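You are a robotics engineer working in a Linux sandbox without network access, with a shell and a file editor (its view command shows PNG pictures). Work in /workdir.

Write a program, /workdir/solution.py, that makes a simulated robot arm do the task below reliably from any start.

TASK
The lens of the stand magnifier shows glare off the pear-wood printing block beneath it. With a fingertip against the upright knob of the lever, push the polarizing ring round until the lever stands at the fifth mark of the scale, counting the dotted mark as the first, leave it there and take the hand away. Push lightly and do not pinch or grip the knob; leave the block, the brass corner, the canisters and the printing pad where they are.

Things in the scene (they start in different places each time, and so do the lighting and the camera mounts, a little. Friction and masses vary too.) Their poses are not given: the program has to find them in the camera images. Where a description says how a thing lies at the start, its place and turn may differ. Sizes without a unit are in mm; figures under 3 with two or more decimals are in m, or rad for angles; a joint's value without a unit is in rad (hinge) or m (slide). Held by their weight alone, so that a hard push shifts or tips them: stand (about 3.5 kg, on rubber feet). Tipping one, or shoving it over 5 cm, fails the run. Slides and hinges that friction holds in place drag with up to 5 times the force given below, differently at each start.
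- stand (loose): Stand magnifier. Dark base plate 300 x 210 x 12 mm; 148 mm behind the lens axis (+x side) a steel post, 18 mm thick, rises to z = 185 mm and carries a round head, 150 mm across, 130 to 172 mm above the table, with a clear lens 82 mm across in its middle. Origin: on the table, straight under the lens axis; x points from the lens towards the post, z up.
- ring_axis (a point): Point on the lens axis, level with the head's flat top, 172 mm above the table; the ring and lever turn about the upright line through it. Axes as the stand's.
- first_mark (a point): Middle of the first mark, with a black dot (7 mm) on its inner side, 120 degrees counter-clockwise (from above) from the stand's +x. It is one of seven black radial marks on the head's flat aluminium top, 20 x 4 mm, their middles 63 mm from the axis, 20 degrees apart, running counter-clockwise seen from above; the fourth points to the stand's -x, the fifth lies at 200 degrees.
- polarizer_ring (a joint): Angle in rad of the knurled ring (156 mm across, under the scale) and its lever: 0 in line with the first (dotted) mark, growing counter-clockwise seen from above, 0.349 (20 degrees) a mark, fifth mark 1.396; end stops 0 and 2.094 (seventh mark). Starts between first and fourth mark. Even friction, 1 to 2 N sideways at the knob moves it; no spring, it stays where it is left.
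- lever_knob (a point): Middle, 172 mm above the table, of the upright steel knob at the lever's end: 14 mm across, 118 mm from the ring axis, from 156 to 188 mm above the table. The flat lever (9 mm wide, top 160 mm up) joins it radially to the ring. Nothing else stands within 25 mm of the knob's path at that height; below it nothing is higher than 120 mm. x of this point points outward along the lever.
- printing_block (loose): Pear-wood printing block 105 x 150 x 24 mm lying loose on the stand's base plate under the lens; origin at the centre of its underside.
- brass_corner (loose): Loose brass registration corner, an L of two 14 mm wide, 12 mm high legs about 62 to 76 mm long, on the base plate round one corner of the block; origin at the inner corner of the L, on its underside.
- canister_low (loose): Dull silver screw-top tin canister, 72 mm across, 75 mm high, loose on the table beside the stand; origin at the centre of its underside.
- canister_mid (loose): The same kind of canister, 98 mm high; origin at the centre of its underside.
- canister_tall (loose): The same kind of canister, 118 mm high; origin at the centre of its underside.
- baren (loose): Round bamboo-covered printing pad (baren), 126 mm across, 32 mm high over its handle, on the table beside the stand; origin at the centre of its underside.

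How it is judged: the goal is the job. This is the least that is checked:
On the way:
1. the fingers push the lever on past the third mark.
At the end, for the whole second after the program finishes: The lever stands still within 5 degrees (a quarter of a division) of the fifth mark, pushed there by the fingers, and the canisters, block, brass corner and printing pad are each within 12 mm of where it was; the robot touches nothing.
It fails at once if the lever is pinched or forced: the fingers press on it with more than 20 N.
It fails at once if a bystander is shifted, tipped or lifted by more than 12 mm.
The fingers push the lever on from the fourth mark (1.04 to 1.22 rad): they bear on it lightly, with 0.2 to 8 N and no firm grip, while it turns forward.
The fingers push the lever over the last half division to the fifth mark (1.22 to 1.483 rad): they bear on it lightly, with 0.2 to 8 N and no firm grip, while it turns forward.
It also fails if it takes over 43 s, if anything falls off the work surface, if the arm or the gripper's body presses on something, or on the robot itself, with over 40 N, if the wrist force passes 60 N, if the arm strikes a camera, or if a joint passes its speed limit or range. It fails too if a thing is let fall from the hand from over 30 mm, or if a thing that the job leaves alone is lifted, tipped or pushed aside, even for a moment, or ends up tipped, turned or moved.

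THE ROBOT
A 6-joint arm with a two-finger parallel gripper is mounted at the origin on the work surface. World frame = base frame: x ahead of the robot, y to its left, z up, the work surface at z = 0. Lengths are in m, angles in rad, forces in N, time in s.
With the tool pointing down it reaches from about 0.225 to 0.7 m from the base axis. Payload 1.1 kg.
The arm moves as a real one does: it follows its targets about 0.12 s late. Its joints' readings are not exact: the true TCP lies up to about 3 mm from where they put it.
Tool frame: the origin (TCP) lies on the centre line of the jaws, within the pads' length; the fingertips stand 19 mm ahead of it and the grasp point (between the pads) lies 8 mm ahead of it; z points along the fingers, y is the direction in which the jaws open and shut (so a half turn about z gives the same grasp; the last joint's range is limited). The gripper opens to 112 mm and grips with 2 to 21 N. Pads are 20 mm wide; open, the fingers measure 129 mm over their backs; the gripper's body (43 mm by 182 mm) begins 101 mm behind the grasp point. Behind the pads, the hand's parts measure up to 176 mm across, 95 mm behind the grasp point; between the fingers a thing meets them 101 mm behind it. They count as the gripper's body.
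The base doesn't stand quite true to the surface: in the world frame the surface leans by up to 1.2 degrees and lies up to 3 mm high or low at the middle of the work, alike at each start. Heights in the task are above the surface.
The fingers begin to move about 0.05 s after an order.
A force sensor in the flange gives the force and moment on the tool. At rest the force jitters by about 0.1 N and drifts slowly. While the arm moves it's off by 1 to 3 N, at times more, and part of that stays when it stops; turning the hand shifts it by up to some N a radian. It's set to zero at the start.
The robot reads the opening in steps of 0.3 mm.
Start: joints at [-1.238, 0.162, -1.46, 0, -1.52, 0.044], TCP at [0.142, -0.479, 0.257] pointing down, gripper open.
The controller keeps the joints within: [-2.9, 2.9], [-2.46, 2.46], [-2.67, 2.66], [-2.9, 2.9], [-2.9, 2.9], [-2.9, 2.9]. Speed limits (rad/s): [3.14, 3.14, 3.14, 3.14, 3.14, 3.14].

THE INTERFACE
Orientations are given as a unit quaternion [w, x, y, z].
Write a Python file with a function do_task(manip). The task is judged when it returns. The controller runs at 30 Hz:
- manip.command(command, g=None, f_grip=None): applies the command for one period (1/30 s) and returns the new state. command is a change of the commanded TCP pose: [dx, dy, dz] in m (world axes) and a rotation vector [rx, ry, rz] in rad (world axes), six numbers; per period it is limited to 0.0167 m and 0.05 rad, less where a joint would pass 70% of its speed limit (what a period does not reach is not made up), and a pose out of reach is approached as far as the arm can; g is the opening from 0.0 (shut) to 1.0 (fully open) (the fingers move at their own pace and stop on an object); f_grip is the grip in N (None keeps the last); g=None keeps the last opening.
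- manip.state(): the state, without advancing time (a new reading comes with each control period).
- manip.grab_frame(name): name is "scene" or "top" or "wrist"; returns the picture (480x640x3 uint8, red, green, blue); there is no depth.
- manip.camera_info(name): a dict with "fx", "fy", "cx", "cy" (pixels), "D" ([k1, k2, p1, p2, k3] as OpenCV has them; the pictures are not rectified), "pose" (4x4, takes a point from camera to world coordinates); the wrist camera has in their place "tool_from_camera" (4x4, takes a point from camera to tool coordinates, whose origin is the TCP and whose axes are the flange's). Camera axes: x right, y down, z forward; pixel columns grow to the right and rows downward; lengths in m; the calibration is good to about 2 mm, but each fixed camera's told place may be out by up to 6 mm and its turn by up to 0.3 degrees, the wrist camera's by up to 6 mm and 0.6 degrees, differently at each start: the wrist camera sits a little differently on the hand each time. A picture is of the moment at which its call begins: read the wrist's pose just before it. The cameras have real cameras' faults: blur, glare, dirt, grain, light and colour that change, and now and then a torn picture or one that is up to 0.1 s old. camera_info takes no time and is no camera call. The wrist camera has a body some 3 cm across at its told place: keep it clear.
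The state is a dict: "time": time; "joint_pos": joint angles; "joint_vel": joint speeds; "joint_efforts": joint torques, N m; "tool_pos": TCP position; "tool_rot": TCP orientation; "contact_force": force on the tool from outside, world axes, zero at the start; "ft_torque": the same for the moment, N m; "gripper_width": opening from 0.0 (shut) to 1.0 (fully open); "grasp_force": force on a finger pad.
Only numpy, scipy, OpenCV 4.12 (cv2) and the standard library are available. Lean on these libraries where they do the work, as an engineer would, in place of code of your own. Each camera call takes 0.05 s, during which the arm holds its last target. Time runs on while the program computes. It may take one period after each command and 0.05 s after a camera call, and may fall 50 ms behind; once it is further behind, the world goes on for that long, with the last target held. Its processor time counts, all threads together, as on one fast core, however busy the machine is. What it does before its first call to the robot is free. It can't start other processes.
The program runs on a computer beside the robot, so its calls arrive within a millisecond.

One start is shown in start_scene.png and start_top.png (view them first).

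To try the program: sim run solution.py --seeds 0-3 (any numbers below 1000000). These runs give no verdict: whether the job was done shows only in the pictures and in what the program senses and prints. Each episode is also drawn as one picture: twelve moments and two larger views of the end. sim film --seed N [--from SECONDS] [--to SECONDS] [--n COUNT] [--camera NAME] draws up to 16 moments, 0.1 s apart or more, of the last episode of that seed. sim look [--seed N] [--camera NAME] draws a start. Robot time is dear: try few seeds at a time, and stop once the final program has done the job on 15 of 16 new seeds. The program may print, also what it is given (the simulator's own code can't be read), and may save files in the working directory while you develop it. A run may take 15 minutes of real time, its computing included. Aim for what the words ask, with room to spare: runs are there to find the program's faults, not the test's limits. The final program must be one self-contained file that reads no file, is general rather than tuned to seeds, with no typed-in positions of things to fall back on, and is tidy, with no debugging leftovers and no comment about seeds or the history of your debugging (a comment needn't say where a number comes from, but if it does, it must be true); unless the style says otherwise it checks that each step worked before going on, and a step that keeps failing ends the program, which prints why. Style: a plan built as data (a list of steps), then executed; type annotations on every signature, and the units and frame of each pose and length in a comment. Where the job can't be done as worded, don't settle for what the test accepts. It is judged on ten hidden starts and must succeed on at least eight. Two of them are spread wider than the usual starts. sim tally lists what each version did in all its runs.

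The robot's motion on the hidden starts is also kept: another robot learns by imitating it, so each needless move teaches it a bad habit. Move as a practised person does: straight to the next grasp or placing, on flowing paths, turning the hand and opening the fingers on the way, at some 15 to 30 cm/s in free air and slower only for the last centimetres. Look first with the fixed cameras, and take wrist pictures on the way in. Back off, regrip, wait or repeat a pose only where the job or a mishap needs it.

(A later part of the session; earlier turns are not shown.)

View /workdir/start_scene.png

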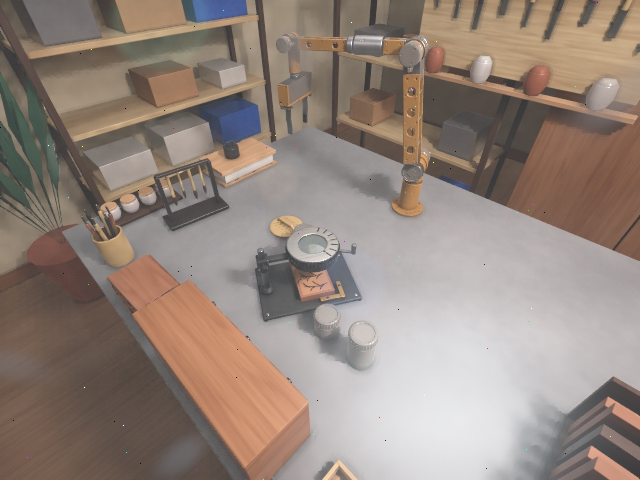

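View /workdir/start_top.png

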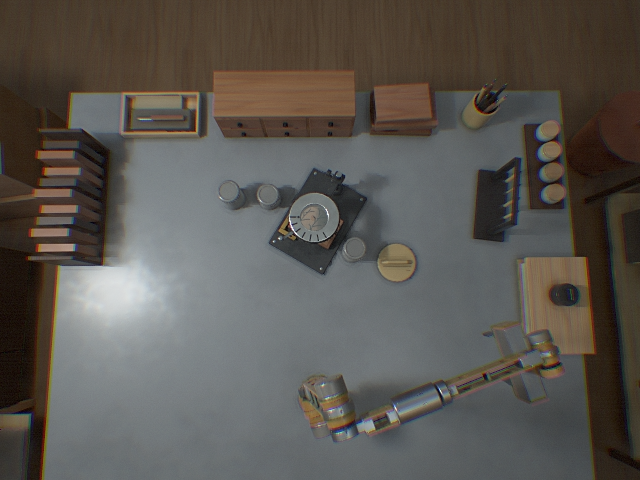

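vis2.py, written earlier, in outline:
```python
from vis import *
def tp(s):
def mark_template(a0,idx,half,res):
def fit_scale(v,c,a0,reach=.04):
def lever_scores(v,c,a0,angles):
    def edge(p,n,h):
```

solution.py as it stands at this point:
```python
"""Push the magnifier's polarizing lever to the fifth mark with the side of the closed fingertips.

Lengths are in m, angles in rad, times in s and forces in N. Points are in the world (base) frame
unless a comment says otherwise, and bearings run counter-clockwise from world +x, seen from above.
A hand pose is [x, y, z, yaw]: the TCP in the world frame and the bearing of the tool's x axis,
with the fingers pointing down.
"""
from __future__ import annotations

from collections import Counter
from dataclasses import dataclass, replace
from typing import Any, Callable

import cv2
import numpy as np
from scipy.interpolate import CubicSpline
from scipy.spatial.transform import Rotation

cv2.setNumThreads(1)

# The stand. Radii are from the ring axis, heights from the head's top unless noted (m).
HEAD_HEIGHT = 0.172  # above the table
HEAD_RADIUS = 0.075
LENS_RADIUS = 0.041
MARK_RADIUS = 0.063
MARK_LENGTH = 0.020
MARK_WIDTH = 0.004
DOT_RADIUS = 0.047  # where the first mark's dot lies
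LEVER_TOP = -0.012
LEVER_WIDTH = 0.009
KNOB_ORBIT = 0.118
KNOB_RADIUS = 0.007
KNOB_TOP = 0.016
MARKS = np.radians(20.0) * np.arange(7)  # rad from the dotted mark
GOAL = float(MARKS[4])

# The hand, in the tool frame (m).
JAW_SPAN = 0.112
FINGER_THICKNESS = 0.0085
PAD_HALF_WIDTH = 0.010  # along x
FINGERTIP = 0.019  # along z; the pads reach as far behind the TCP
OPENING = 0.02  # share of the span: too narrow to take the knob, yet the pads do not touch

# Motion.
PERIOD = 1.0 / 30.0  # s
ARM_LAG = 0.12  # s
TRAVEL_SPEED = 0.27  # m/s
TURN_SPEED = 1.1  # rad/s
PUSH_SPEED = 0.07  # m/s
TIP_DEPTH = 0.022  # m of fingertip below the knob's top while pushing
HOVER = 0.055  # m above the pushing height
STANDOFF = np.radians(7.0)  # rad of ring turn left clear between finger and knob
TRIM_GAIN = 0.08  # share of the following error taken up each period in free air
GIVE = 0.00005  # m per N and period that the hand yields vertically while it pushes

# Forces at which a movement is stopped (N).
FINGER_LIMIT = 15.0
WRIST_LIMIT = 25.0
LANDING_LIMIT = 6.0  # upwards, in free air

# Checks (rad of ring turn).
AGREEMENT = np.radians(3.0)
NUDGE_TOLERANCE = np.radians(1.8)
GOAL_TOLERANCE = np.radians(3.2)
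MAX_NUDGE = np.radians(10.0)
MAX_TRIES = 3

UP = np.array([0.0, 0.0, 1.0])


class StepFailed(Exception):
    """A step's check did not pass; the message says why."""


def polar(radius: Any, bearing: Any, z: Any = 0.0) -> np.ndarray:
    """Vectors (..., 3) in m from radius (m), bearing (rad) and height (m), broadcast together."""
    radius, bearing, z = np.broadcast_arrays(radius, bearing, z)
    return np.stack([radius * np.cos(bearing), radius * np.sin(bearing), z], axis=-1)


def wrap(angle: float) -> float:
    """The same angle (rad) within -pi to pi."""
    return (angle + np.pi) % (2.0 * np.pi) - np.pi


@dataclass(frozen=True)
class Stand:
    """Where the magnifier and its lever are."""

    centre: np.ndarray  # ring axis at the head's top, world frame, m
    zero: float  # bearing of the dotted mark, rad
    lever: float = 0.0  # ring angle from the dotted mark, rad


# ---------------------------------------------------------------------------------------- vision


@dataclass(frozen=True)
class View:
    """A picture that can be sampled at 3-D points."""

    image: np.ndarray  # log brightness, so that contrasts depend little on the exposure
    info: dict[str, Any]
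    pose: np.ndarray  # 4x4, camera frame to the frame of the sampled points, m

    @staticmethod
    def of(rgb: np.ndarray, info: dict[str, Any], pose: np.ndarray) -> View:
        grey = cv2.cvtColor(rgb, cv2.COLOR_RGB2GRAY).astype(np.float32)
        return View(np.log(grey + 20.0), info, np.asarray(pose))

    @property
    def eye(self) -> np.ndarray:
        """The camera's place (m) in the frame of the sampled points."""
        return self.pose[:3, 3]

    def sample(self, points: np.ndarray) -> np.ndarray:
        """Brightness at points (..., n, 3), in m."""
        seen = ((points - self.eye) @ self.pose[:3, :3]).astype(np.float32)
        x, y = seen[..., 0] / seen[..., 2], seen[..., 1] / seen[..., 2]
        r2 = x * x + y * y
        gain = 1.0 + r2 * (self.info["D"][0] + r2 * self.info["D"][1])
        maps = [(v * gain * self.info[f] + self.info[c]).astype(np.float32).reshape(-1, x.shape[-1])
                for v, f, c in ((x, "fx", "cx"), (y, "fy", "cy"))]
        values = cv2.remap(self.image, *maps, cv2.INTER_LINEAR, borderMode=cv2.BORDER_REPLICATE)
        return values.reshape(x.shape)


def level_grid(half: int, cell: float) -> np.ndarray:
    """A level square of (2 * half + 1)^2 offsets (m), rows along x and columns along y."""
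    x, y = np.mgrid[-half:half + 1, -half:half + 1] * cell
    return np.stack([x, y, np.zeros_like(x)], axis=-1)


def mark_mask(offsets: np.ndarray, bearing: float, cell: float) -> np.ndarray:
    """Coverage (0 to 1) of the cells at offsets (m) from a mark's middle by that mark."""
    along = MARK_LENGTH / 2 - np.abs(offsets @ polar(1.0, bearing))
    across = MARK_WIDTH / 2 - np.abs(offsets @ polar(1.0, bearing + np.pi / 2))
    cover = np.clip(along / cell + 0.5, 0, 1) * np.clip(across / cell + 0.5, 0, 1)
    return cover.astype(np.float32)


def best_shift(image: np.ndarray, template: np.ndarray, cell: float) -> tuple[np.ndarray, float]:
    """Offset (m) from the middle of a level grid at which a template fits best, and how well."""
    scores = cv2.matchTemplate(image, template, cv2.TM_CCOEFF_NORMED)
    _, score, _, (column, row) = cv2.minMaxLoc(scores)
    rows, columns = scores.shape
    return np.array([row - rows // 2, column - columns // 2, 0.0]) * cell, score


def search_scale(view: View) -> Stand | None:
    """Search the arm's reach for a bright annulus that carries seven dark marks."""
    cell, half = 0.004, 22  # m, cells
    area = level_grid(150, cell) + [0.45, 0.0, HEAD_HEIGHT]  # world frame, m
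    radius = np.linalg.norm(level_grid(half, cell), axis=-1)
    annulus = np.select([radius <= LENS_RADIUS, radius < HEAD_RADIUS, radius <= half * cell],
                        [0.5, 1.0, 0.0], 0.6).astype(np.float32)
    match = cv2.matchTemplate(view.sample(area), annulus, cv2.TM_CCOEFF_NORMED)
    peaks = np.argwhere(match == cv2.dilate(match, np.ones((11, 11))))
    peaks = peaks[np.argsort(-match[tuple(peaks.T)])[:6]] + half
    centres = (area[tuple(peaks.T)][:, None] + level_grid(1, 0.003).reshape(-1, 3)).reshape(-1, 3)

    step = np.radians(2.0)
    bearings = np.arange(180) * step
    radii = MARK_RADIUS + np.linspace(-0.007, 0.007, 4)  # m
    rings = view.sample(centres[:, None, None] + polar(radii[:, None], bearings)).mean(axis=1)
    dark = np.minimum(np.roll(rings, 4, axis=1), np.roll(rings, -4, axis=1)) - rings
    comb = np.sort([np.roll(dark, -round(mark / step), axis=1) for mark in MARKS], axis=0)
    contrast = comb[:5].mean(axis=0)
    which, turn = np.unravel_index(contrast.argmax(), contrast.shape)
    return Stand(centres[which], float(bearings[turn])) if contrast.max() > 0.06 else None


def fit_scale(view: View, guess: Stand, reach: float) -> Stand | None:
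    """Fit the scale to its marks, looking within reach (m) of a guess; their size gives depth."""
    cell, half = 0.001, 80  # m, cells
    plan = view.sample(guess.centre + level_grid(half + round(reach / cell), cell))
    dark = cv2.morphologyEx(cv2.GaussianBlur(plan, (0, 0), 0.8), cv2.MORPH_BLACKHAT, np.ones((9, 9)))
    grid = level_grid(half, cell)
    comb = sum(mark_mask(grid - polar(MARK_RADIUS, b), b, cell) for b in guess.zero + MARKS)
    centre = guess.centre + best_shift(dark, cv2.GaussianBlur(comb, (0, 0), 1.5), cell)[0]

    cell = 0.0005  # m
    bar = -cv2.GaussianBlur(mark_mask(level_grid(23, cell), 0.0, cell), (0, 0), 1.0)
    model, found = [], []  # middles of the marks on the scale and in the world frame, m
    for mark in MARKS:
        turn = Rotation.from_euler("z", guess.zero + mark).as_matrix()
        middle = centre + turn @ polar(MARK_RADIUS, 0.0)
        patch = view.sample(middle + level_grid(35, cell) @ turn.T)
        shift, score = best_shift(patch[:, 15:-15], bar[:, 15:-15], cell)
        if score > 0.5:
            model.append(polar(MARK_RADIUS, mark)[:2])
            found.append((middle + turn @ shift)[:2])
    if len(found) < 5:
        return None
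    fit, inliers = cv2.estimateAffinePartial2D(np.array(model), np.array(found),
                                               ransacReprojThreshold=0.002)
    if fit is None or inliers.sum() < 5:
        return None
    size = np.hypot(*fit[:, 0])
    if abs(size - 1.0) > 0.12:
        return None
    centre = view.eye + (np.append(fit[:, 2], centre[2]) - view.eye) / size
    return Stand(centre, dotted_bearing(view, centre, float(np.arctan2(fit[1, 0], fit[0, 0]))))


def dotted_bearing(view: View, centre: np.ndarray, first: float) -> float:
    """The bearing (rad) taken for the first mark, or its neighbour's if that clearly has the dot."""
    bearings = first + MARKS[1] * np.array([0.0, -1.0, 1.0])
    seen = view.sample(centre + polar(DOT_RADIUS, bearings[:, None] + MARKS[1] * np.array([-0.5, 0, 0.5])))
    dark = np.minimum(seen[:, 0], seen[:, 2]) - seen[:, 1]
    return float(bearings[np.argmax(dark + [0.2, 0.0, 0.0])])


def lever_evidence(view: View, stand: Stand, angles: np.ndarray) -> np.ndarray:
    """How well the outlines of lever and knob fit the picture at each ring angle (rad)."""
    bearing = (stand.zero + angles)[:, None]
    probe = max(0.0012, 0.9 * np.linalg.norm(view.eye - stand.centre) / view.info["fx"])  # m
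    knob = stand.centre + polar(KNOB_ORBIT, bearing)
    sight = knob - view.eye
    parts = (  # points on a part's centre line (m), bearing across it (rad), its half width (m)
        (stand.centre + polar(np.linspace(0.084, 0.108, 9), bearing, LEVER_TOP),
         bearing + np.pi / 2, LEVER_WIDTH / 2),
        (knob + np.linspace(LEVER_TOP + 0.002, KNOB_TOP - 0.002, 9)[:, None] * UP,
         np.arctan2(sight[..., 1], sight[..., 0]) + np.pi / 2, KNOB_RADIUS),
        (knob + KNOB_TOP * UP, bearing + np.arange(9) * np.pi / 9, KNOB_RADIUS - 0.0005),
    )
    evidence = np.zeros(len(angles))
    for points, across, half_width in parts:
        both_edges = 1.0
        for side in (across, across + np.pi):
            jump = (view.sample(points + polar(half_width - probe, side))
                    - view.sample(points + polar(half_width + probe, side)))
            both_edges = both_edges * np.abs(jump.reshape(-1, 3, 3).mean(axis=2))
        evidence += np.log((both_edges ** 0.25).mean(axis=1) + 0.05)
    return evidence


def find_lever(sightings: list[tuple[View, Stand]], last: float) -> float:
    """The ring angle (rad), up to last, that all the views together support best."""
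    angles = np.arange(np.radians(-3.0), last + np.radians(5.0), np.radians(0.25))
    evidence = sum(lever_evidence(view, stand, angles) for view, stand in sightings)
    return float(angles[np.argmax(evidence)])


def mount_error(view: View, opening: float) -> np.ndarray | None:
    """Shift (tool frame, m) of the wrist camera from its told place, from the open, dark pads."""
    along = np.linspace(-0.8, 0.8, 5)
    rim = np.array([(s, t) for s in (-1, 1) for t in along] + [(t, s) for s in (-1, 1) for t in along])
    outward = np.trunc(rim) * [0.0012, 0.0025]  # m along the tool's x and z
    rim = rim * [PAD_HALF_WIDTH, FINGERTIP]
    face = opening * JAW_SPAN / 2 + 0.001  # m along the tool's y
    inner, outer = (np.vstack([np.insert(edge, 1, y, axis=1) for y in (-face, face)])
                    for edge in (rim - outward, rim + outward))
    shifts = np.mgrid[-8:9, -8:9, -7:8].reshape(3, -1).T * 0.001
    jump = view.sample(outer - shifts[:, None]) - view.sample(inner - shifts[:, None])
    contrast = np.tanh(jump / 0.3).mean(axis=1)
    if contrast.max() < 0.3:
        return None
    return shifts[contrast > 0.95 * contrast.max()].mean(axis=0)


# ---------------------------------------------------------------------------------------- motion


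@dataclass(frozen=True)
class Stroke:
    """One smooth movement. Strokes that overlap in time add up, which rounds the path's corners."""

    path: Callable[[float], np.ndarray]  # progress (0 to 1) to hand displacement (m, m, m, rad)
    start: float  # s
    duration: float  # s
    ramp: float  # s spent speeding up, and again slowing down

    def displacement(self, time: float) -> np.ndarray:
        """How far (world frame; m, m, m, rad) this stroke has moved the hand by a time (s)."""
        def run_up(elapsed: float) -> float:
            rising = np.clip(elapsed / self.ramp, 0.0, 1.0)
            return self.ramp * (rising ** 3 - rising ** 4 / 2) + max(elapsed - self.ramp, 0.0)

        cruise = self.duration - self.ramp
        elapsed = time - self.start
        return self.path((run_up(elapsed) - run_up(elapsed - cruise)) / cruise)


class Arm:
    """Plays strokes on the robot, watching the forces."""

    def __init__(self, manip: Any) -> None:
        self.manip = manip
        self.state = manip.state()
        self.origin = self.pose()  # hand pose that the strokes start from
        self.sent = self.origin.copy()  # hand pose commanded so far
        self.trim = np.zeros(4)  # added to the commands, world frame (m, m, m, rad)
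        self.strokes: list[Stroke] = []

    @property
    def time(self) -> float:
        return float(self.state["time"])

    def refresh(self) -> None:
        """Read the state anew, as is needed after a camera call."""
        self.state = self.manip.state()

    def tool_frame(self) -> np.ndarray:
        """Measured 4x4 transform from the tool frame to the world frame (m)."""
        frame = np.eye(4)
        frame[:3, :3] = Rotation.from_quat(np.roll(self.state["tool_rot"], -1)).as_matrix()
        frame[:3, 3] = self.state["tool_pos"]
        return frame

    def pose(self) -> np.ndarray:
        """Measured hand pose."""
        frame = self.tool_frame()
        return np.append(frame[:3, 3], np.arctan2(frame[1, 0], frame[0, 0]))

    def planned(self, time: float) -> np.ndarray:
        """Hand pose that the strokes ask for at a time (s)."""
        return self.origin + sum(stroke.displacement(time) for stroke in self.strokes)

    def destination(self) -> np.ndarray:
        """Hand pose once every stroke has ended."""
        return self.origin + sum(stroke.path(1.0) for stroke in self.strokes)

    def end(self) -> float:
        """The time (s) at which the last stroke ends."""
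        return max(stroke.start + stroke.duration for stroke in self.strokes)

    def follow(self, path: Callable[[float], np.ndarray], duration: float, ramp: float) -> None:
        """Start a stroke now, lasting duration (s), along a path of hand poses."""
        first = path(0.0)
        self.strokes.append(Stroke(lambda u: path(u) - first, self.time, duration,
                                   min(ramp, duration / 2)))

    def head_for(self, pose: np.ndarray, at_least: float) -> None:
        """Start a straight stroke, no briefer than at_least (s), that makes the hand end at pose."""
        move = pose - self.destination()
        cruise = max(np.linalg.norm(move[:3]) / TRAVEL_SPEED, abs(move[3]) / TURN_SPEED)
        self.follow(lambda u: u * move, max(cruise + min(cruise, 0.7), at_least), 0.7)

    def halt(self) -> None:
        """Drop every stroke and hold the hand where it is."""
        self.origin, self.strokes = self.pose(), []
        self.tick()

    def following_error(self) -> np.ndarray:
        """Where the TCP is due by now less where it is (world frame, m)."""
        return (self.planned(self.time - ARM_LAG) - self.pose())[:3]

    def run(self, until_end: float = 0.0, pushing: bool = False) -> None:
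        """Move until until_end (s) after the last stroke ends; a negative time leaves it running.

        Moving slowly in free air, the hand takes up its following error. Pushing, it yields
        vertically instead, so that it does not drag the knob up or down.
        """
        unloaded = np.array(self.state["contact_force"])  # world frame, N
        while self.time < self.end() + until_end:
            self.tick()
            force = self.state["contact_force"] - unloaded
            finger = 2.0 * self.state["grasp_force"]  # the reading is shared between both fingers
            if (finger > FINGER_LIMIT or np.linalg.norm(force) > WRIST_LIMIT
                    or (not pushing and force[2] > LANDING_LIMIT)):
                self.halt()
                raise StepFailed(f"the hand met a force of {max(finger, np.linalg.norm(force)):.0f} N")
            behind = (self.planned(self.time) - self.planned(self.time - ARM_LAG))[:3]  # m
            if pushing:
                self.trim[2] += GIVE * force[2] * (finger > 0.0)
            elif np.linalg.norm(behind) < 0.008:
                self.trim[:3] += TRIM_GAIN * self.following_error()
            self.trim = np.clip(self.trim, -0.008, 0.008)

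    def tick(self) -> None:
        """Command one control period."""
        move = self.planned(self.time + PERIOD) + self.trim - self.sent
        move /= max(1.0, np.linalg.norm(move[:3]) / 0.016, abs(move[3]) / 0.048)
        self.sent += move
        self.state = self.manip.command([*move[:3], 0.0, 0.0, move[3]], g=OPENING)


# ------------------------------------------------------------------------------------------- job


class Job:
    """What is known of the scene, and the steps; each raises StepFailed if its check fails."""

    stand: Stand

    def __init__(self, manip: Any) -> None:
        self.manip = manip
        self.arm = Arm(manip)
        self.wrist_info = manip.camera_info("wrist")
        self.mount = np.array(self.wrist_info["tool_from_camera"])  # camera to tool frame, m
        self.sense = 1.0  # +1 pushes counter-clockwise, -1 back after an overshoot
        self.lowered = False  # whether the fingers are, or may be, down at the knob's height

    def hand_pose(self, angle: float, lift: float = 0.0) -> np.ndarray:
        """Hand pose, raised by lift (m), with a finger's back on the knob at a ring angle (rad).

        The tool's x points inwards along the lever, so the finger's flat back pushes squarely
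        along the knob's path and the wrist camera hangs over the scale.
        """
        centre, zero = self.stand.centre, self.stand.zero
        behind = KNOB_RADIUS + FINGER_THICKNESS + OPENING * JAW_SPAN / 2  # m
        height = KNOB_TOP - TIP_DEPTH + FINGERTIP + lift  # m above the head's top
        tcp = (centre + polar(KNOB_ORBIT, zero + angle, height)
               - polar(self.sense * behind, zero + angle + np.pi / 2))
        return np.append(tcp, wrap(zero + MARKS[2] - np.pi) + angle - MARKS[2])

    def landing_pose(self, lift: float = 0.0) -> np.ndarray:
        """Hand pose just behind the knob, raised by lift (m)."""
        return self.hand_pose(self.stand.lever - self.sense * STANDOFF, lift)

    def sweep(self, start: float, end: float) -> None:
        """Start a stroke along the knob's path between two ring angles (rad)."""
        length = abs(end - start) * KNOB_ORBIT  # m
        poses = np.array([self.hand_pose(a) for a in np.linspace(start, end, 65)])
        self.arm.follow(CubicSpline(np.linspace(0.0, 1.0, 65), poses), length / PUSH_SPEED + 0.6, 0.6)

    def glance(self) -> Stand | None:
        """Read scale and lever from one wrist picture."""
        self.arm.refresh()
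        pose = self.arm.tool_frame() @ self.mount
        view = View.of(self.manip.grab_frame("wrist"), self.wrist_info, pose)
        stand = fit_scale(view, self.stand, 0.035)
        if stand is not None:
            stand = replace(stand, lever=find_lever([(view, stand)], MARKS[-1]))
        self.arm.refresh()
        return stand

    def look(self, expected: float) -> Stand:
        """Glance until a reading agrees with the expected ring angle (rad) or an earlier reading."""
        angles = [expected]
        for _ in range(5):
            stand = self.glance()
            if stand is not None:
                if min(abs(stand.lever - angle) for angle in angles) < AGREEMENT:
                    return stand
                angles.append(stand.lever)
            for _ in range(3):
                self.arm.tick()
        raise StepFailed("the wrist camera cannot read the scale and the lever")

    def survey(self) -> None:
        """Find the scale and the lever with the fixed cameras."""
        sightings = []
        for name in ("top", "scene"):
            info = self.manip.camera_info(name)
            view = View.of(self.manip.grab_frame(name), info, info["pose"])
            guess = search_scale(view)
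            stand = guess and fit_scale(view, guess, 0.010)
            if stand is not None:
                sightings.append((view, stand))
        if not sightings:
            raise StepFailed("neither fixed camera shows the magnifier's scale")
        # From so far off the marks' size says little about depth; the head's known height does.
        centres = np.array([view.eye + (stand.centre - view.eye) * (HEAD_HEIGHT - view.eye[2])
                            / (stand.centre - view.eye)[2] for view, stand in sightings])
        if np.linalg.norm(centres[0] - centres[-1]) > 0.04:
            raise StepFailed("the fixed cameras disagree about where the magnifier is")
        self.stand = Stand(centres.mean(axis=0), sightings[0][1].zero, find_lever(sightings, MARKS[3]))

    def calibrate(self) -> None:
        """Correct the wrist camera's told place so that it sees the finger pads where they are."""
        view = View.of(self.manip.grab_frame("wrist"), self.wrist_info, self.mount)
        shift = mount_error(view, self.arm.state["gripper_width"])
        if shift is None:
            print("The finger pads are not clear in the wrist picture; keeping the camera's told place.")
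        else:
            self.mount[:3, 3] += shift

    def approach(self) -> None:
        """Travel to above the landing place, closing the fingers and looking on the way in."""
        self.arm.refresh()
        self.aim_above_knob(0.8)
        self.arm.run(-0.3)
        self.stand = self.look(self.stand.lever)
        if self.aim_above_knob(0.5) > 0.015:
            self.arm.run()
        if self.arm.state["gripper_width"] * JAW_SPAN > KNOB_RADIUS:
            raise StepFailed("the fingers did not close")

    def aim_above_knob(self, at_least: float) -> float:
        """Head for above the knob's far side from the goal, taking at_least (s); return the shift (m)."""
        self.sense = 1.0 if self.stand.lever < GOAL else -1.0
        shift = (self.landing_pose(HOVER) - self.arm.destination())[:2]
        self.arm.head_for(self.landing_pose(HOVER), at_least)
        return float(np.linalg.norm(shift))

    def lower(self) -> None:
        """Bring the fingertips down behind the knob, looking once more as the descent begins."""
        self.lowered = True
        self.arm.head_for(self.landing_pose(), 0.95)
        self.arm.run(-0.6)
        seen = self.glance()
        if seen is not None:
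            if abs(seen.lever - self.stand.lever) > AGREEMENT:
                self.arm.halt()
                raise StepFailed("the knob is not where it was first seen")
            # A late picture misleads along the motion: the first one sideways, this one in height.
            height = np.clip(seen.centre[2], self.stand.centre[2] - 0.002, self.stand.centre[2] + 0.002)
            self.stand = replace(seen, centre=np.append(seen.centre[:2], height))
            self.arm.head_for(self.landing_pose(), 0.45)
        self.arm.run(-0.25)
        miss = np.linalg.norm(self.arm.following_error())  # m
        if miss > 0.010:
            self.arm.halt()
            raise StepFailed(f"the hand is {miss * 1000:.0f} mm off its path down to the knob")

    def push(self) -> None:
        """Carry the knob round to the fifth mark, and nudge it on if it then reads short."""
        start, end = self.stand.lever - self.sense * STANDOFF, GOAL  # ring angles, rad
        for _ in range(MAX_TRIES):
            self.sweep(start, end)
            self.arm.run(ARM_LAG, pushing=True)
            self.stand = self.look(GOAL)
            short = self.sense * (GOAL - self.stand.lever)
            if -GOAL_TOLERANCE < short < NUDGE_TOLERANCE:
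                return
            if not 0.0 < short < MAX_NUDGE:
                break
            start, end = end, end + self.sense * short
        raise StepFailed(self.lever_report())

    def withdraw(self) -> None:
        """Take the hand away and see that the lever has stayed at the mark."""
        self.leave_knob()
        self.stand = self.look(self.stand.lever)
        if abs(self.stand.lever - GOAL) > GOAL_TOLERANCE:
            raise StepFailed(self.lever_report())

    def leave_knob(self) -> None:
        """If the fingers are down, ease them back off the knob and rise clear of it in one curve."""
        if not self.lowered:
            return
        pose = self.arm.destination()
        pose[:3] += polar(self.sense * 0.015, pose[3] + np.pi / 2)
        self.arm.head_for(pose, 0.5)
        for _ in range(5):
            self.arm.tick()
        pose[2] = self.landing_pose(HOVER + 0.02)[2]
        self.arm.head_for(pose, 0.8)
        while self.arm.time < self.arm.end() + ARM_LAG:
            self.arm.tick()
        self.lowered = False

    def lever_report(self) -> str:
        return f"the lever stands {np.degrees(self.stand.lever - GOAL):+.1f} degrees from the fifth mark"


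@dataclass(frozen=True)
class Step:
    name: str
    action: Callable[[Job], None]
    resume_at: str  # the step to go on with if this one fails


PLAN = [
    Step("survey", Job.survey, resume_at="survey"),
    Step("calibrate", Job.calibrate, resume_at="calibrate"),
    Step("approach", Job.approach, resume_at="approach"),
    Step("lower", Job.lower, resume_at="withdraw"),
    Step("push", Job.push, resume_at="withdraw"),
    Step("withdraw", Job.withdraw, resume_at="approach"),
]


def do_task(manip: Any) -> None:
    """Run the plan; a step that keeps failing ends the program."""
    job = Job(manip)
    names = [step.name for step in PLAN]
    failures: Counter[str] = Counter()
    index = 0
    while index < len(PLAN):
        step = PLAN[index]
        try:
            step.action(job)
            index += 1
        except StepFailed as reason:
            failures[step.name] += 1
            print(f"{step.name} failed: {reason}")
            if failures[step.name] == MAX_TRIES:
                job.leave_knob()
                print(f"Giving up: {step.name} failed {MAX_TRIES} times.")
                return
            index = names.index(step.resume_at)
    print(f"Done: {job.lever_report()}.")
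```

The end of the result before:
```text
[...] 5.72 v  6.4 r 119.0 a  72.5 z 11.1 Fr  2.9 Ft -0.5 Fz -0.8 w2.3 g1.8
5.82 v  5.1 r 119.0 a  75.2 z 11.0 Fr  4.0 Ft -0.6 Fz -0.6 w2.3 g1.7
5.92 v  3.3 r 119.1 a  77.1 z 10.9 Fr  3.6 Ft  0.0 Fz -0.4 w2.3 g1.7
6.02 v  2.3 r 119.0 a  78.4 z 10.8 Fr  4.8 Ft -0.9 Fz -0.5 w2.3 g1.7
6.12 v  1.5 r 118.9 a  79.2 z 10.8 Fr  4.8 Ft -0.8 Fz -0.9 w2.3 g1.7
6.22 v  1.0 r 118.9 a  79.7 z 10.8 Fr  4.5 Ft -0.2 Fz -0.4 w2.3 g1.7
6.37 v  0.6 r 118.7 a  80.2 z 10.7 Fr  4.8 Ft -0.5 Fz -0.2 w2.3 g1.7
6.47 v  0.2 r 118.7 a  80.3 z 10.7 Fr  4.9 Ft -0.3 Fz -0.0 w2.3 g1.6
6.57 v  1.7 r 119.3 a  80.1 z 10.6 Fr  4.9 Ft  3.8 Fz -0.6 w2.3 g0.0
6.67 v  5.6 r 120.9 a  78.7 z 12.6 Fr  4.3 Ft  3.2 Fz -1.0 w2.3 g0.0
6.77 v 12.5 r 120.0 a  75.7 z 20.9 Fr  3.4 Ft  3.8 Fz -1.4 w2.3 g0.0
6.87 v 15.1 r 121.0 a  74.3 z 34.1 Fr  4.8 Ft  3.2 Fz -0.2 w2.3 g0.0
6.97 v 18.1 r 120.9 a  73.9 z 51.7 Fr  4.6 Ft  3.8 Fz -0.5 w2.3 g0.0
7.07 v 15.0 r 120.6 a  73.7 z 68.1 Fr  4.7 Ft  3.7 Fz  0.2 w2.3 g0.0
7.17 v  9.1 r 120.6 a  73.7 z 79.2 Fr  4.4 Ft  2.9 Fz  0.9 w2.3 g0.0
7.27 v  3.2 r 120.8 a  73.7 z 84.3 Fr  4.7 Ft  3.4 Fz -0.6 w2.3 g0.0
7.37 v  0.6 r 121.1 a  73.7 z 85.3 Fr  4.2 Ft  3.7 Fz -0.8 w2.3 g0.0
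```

```bash
cd /workdir; python3 - <<'E'
s=open('solution.py').read()
s=s.replace("TRIM_GAIN =","FLEX = np.radians(0.7)  # rad of ring turn by which the loaded finger ends up behind its target\nTRIM_GAIN =",1)
s=s.replace("        start, end = self.stand.lever - self.sense * STANDOFF, GOAL  # ring angles, rad\n","        start = self.stand.lever - self.sense * STANDOFF  # ring angle, rad\n        end = GOAL + self.sense * FLEX  # ring angle, rad\n")
s=s.replace("NUDGE_TOLERANCE = np.radians(1.8)","NUDGE_TOLERANCE = np.radians(2.0)")
open('solution.py','w').write(s)
E
cat > inj_a.py <<'E'
_hp=Job.hand_pose
Job.hand_pose=lambda self,a,lift=0.: _hp(self,a-np.radians(5),lift)
_sv=Job.survey
def _s(self): _sv(self); self.stand=replace(self.stand,lever=self.stand.lever+np.radians(19))
PLAN[0]=Step("survey",_s,"survey")
E
cat > inj_b.py <<'E'
_sw=Job.sweep; _n=[0]
def _w(self,a,b): _n[0]+=1; _sw(self,a,b+(np.radians(8) if _n[0]==1 else 0))
Job.sweep=_w
_sv=Job.survey
def _s(self): _sv(self); self.stand=replace(self.stand,lever=self.stand.lever-np.radians(25),zero=self.stand.zero+np.radians(20))
PLAN[0]=Step("survey",_s,"survey")
E
cat solution.py inj_a.py wrap_tail.py > dev_a.py; cat solution.py inj_b.py wrap_tail.py > dev_b.py; sim run dev_a.py --seeds 6; sim run dev_b.py --seeds 7
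cat > t6.py <<'E'
from solution import *
import pickle,glob
from vis2 import tp
rng=np.random.default_rng(0); res={}
def blob(im,col,amp,sig,c):
    y,x=np.mgrid[:480,:640]; w=amp*np.exp(-((x-c[0])**2+(y-c[1])**2)/2/sig**2)[...,None]; return im*(1-w)+col*w
D={'noise':lambda i:i+rng.normal(0,14,i.shape),'blur':lambda i:cv2.GaussianBlur(i,(0,0),2.2),'dark':lambda i:i*.3+rng.normal(0,4,i.shape),'bright':lambda i:i*1.7,
'glare':lambda i:blob(i,255,.92,60,rng.uniform((250,120),(400,270))),'dirt':lambda i:blob(i,50,.9,18,rng.uniform((250,120),(400,270))),'mblur':lambda i:cv2.blur(i,(9,1))}
for f in glob.glob('rec/*'):
    o=pickle.load(open(f,'rb')); _,c,z,_,m=o['looks'][0]
    for k,(n,im,st) in enumerate(o['fr'][3:]):
        v=View.of(im,o['info'][n],tp(st)@m); s=fit_scale(v,Stand(c,z),.035)
        if s is None: continue
        l=find_lever([(v,s)],MARKS[-1])
        for d,fn in D.items():
          for _ in range(2):
            v=View.of(np.clip(fn(im.astype('f4')),0,255).astype('u1'),o['info'][n],tp(st)@m)
            q=fit_scale(v,Stand(c+rng.uniform(-1,1,3)*[.02,.02,.008],z+rng.uniform(-.04,.04)),.035)
            res.setdefault(d,[]).append((np.nan,)*2 if q is None else (np.linalg.norm(q.centre-s.centre)*1e3,abs(np.degrees(find_lever([(v,q)],MARKS[-1])-l))))
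for d,r in res.items():
    r=np.array(r); print(d,len(r),'none',np.isnan(r[:,0]).sum(),'pos max %.1f'%np.nanmax(r[:,0]),'lever>2:',(r[:,1]>2).sum(),np.sort(r[r[:,1]>2,1]).round())
E
python3 t6.py
```

```text
seed 6: ran (9.87 s)
  peaks (forces smoothed over 0.04 s; joint_speed as a share of its limit): {'wrist_N': 6.23, 'joint_speed': 0.4}
  printed:
    t2.50 c[545.2 -90.8 171.8] z123.9 lev38.2 trim[-0.   0.1 -0.3]
    t2.65 c[545.  -90.7 171.7] z124.1 lev38.5 trim[-0.   0.1 -0.3]
    t3.70 c[545.  -90.6 171.5] z124.1 lev38.5 trim[ 1.1  2.2 -2.7]
    t6.25 c[545.1 -91.5 172.3] z124.1 lev71.7 trim[ 1.1  2.2 -3. ]
    t6.40 c[545.1 -91.5 172.3] z124.1 lev71.7 trim[ 1.1  2.2 -3. ]
    t7.42 c[545.3 -91.6 172.7] z124.1 lev79.5 trim[ 1.1  2.2 -2.4]
    t8.57 c[545.  -91.5 172.7] z124.0 lev79.2 trim[ 1.1  2.2 -2.4]
    Done: the lever stands -0.8 degrees from the fifth mark.
    rec/545_-91.pkl frames 10 finger med5.4 max6.0 gaps0 Fz -1.4 2.1
seed 6 drawn, picture: /workdir/pics/film_23_6.png
1 run
seed 7: ran (13.77 s)
  peaks (forces smoothed over 0.04 s; joint_speed as a share of its limit): {'wrist_N': 5.96, 'joint_speed': 0.29}
  printed:
    t3.13 c[501.8  35.3 173.3] z113.8 lev30.7 trim[-0.   0.1 -0.3]
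    t3.28 c[501.7  35.1 173.6] z113.6 lev30.7 trim[-0.   0.1 -0.3]
    t3.70 c[501.6  35.  174.1] z113.5 lev30.7 trim[ 1.   1.7 -2.1]
    t6.68 c[501.   34.5 173.8] z113.6 lev86.2 trim[ 1.   1.7 -3.7]
    t6.83 c[501.1  34.6 173.6] z113.7 lev86.2 trim[ 1.   1.7 -3.7]
    push failed: the lever stands +6.2 degrees from the fifth mark
    t7.98 c[500.7  34.1 173.4] z113.7 lev86.0 trim[ 1.   1.7 -3.7]
    withdraw failed: the lever stands +6.0 degrees from the fifth mark
    t8.53 c[500.7  34.1 173.4] z113.7 lev86.2 trim[ 1.3  2.1 -3.2]
    t8.95 c[500.6  34.3 173.6] z113.8 lev86.5 trim[ 1.4  2.7 -3.4]
    t10.47 c[501.   34.8 173.9] z113.6 lev82.2 trim[ 1.4  2.7 -4.1]
    t11.32 c[501.1  34.6 174.2] z113.5 lev77.7 trim[ 1.4  2.7 -4.1]
    t12.47 c[500.6  34.6 173.8] z113.7 lev77.7 trim[ 1.4  2.7 -4.1]
    Done: the lever stands -2.3 degrees from the fifth mark.
    rec/502_35.pkl frames 14 finger med5.0 max5.3 gaps79 Fz -3.2 1.4
seed 7 drawn, picture: /workdir/pics/film_24_7.png
1 run
noise 84 none 0 pos max 1.3 lever>2: 0 []
blur 84 none 0 pos max 3.2 lever>2: 2 [6. 6.]
dark 84 none 0 pos max 1.3 lever>2: 0 []
bright 84 none 0 pos max 1.3 lever>2: 0 []
glare 84 none 0 pos max 2.1 lever>2: 19 [  5.  25.  30.  34.  40.  60.  63.  71.  74.  75.  76.  78.  80.  81.
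  81.  83. 101. 113. 113.]
dirt 84 none 0 pos max 1.5 lever>2: 0 []
mblur 84 none 0 pos max 4.3 lever>2: 6 [ 2.  2.  6.  6. 70. 71.]
```

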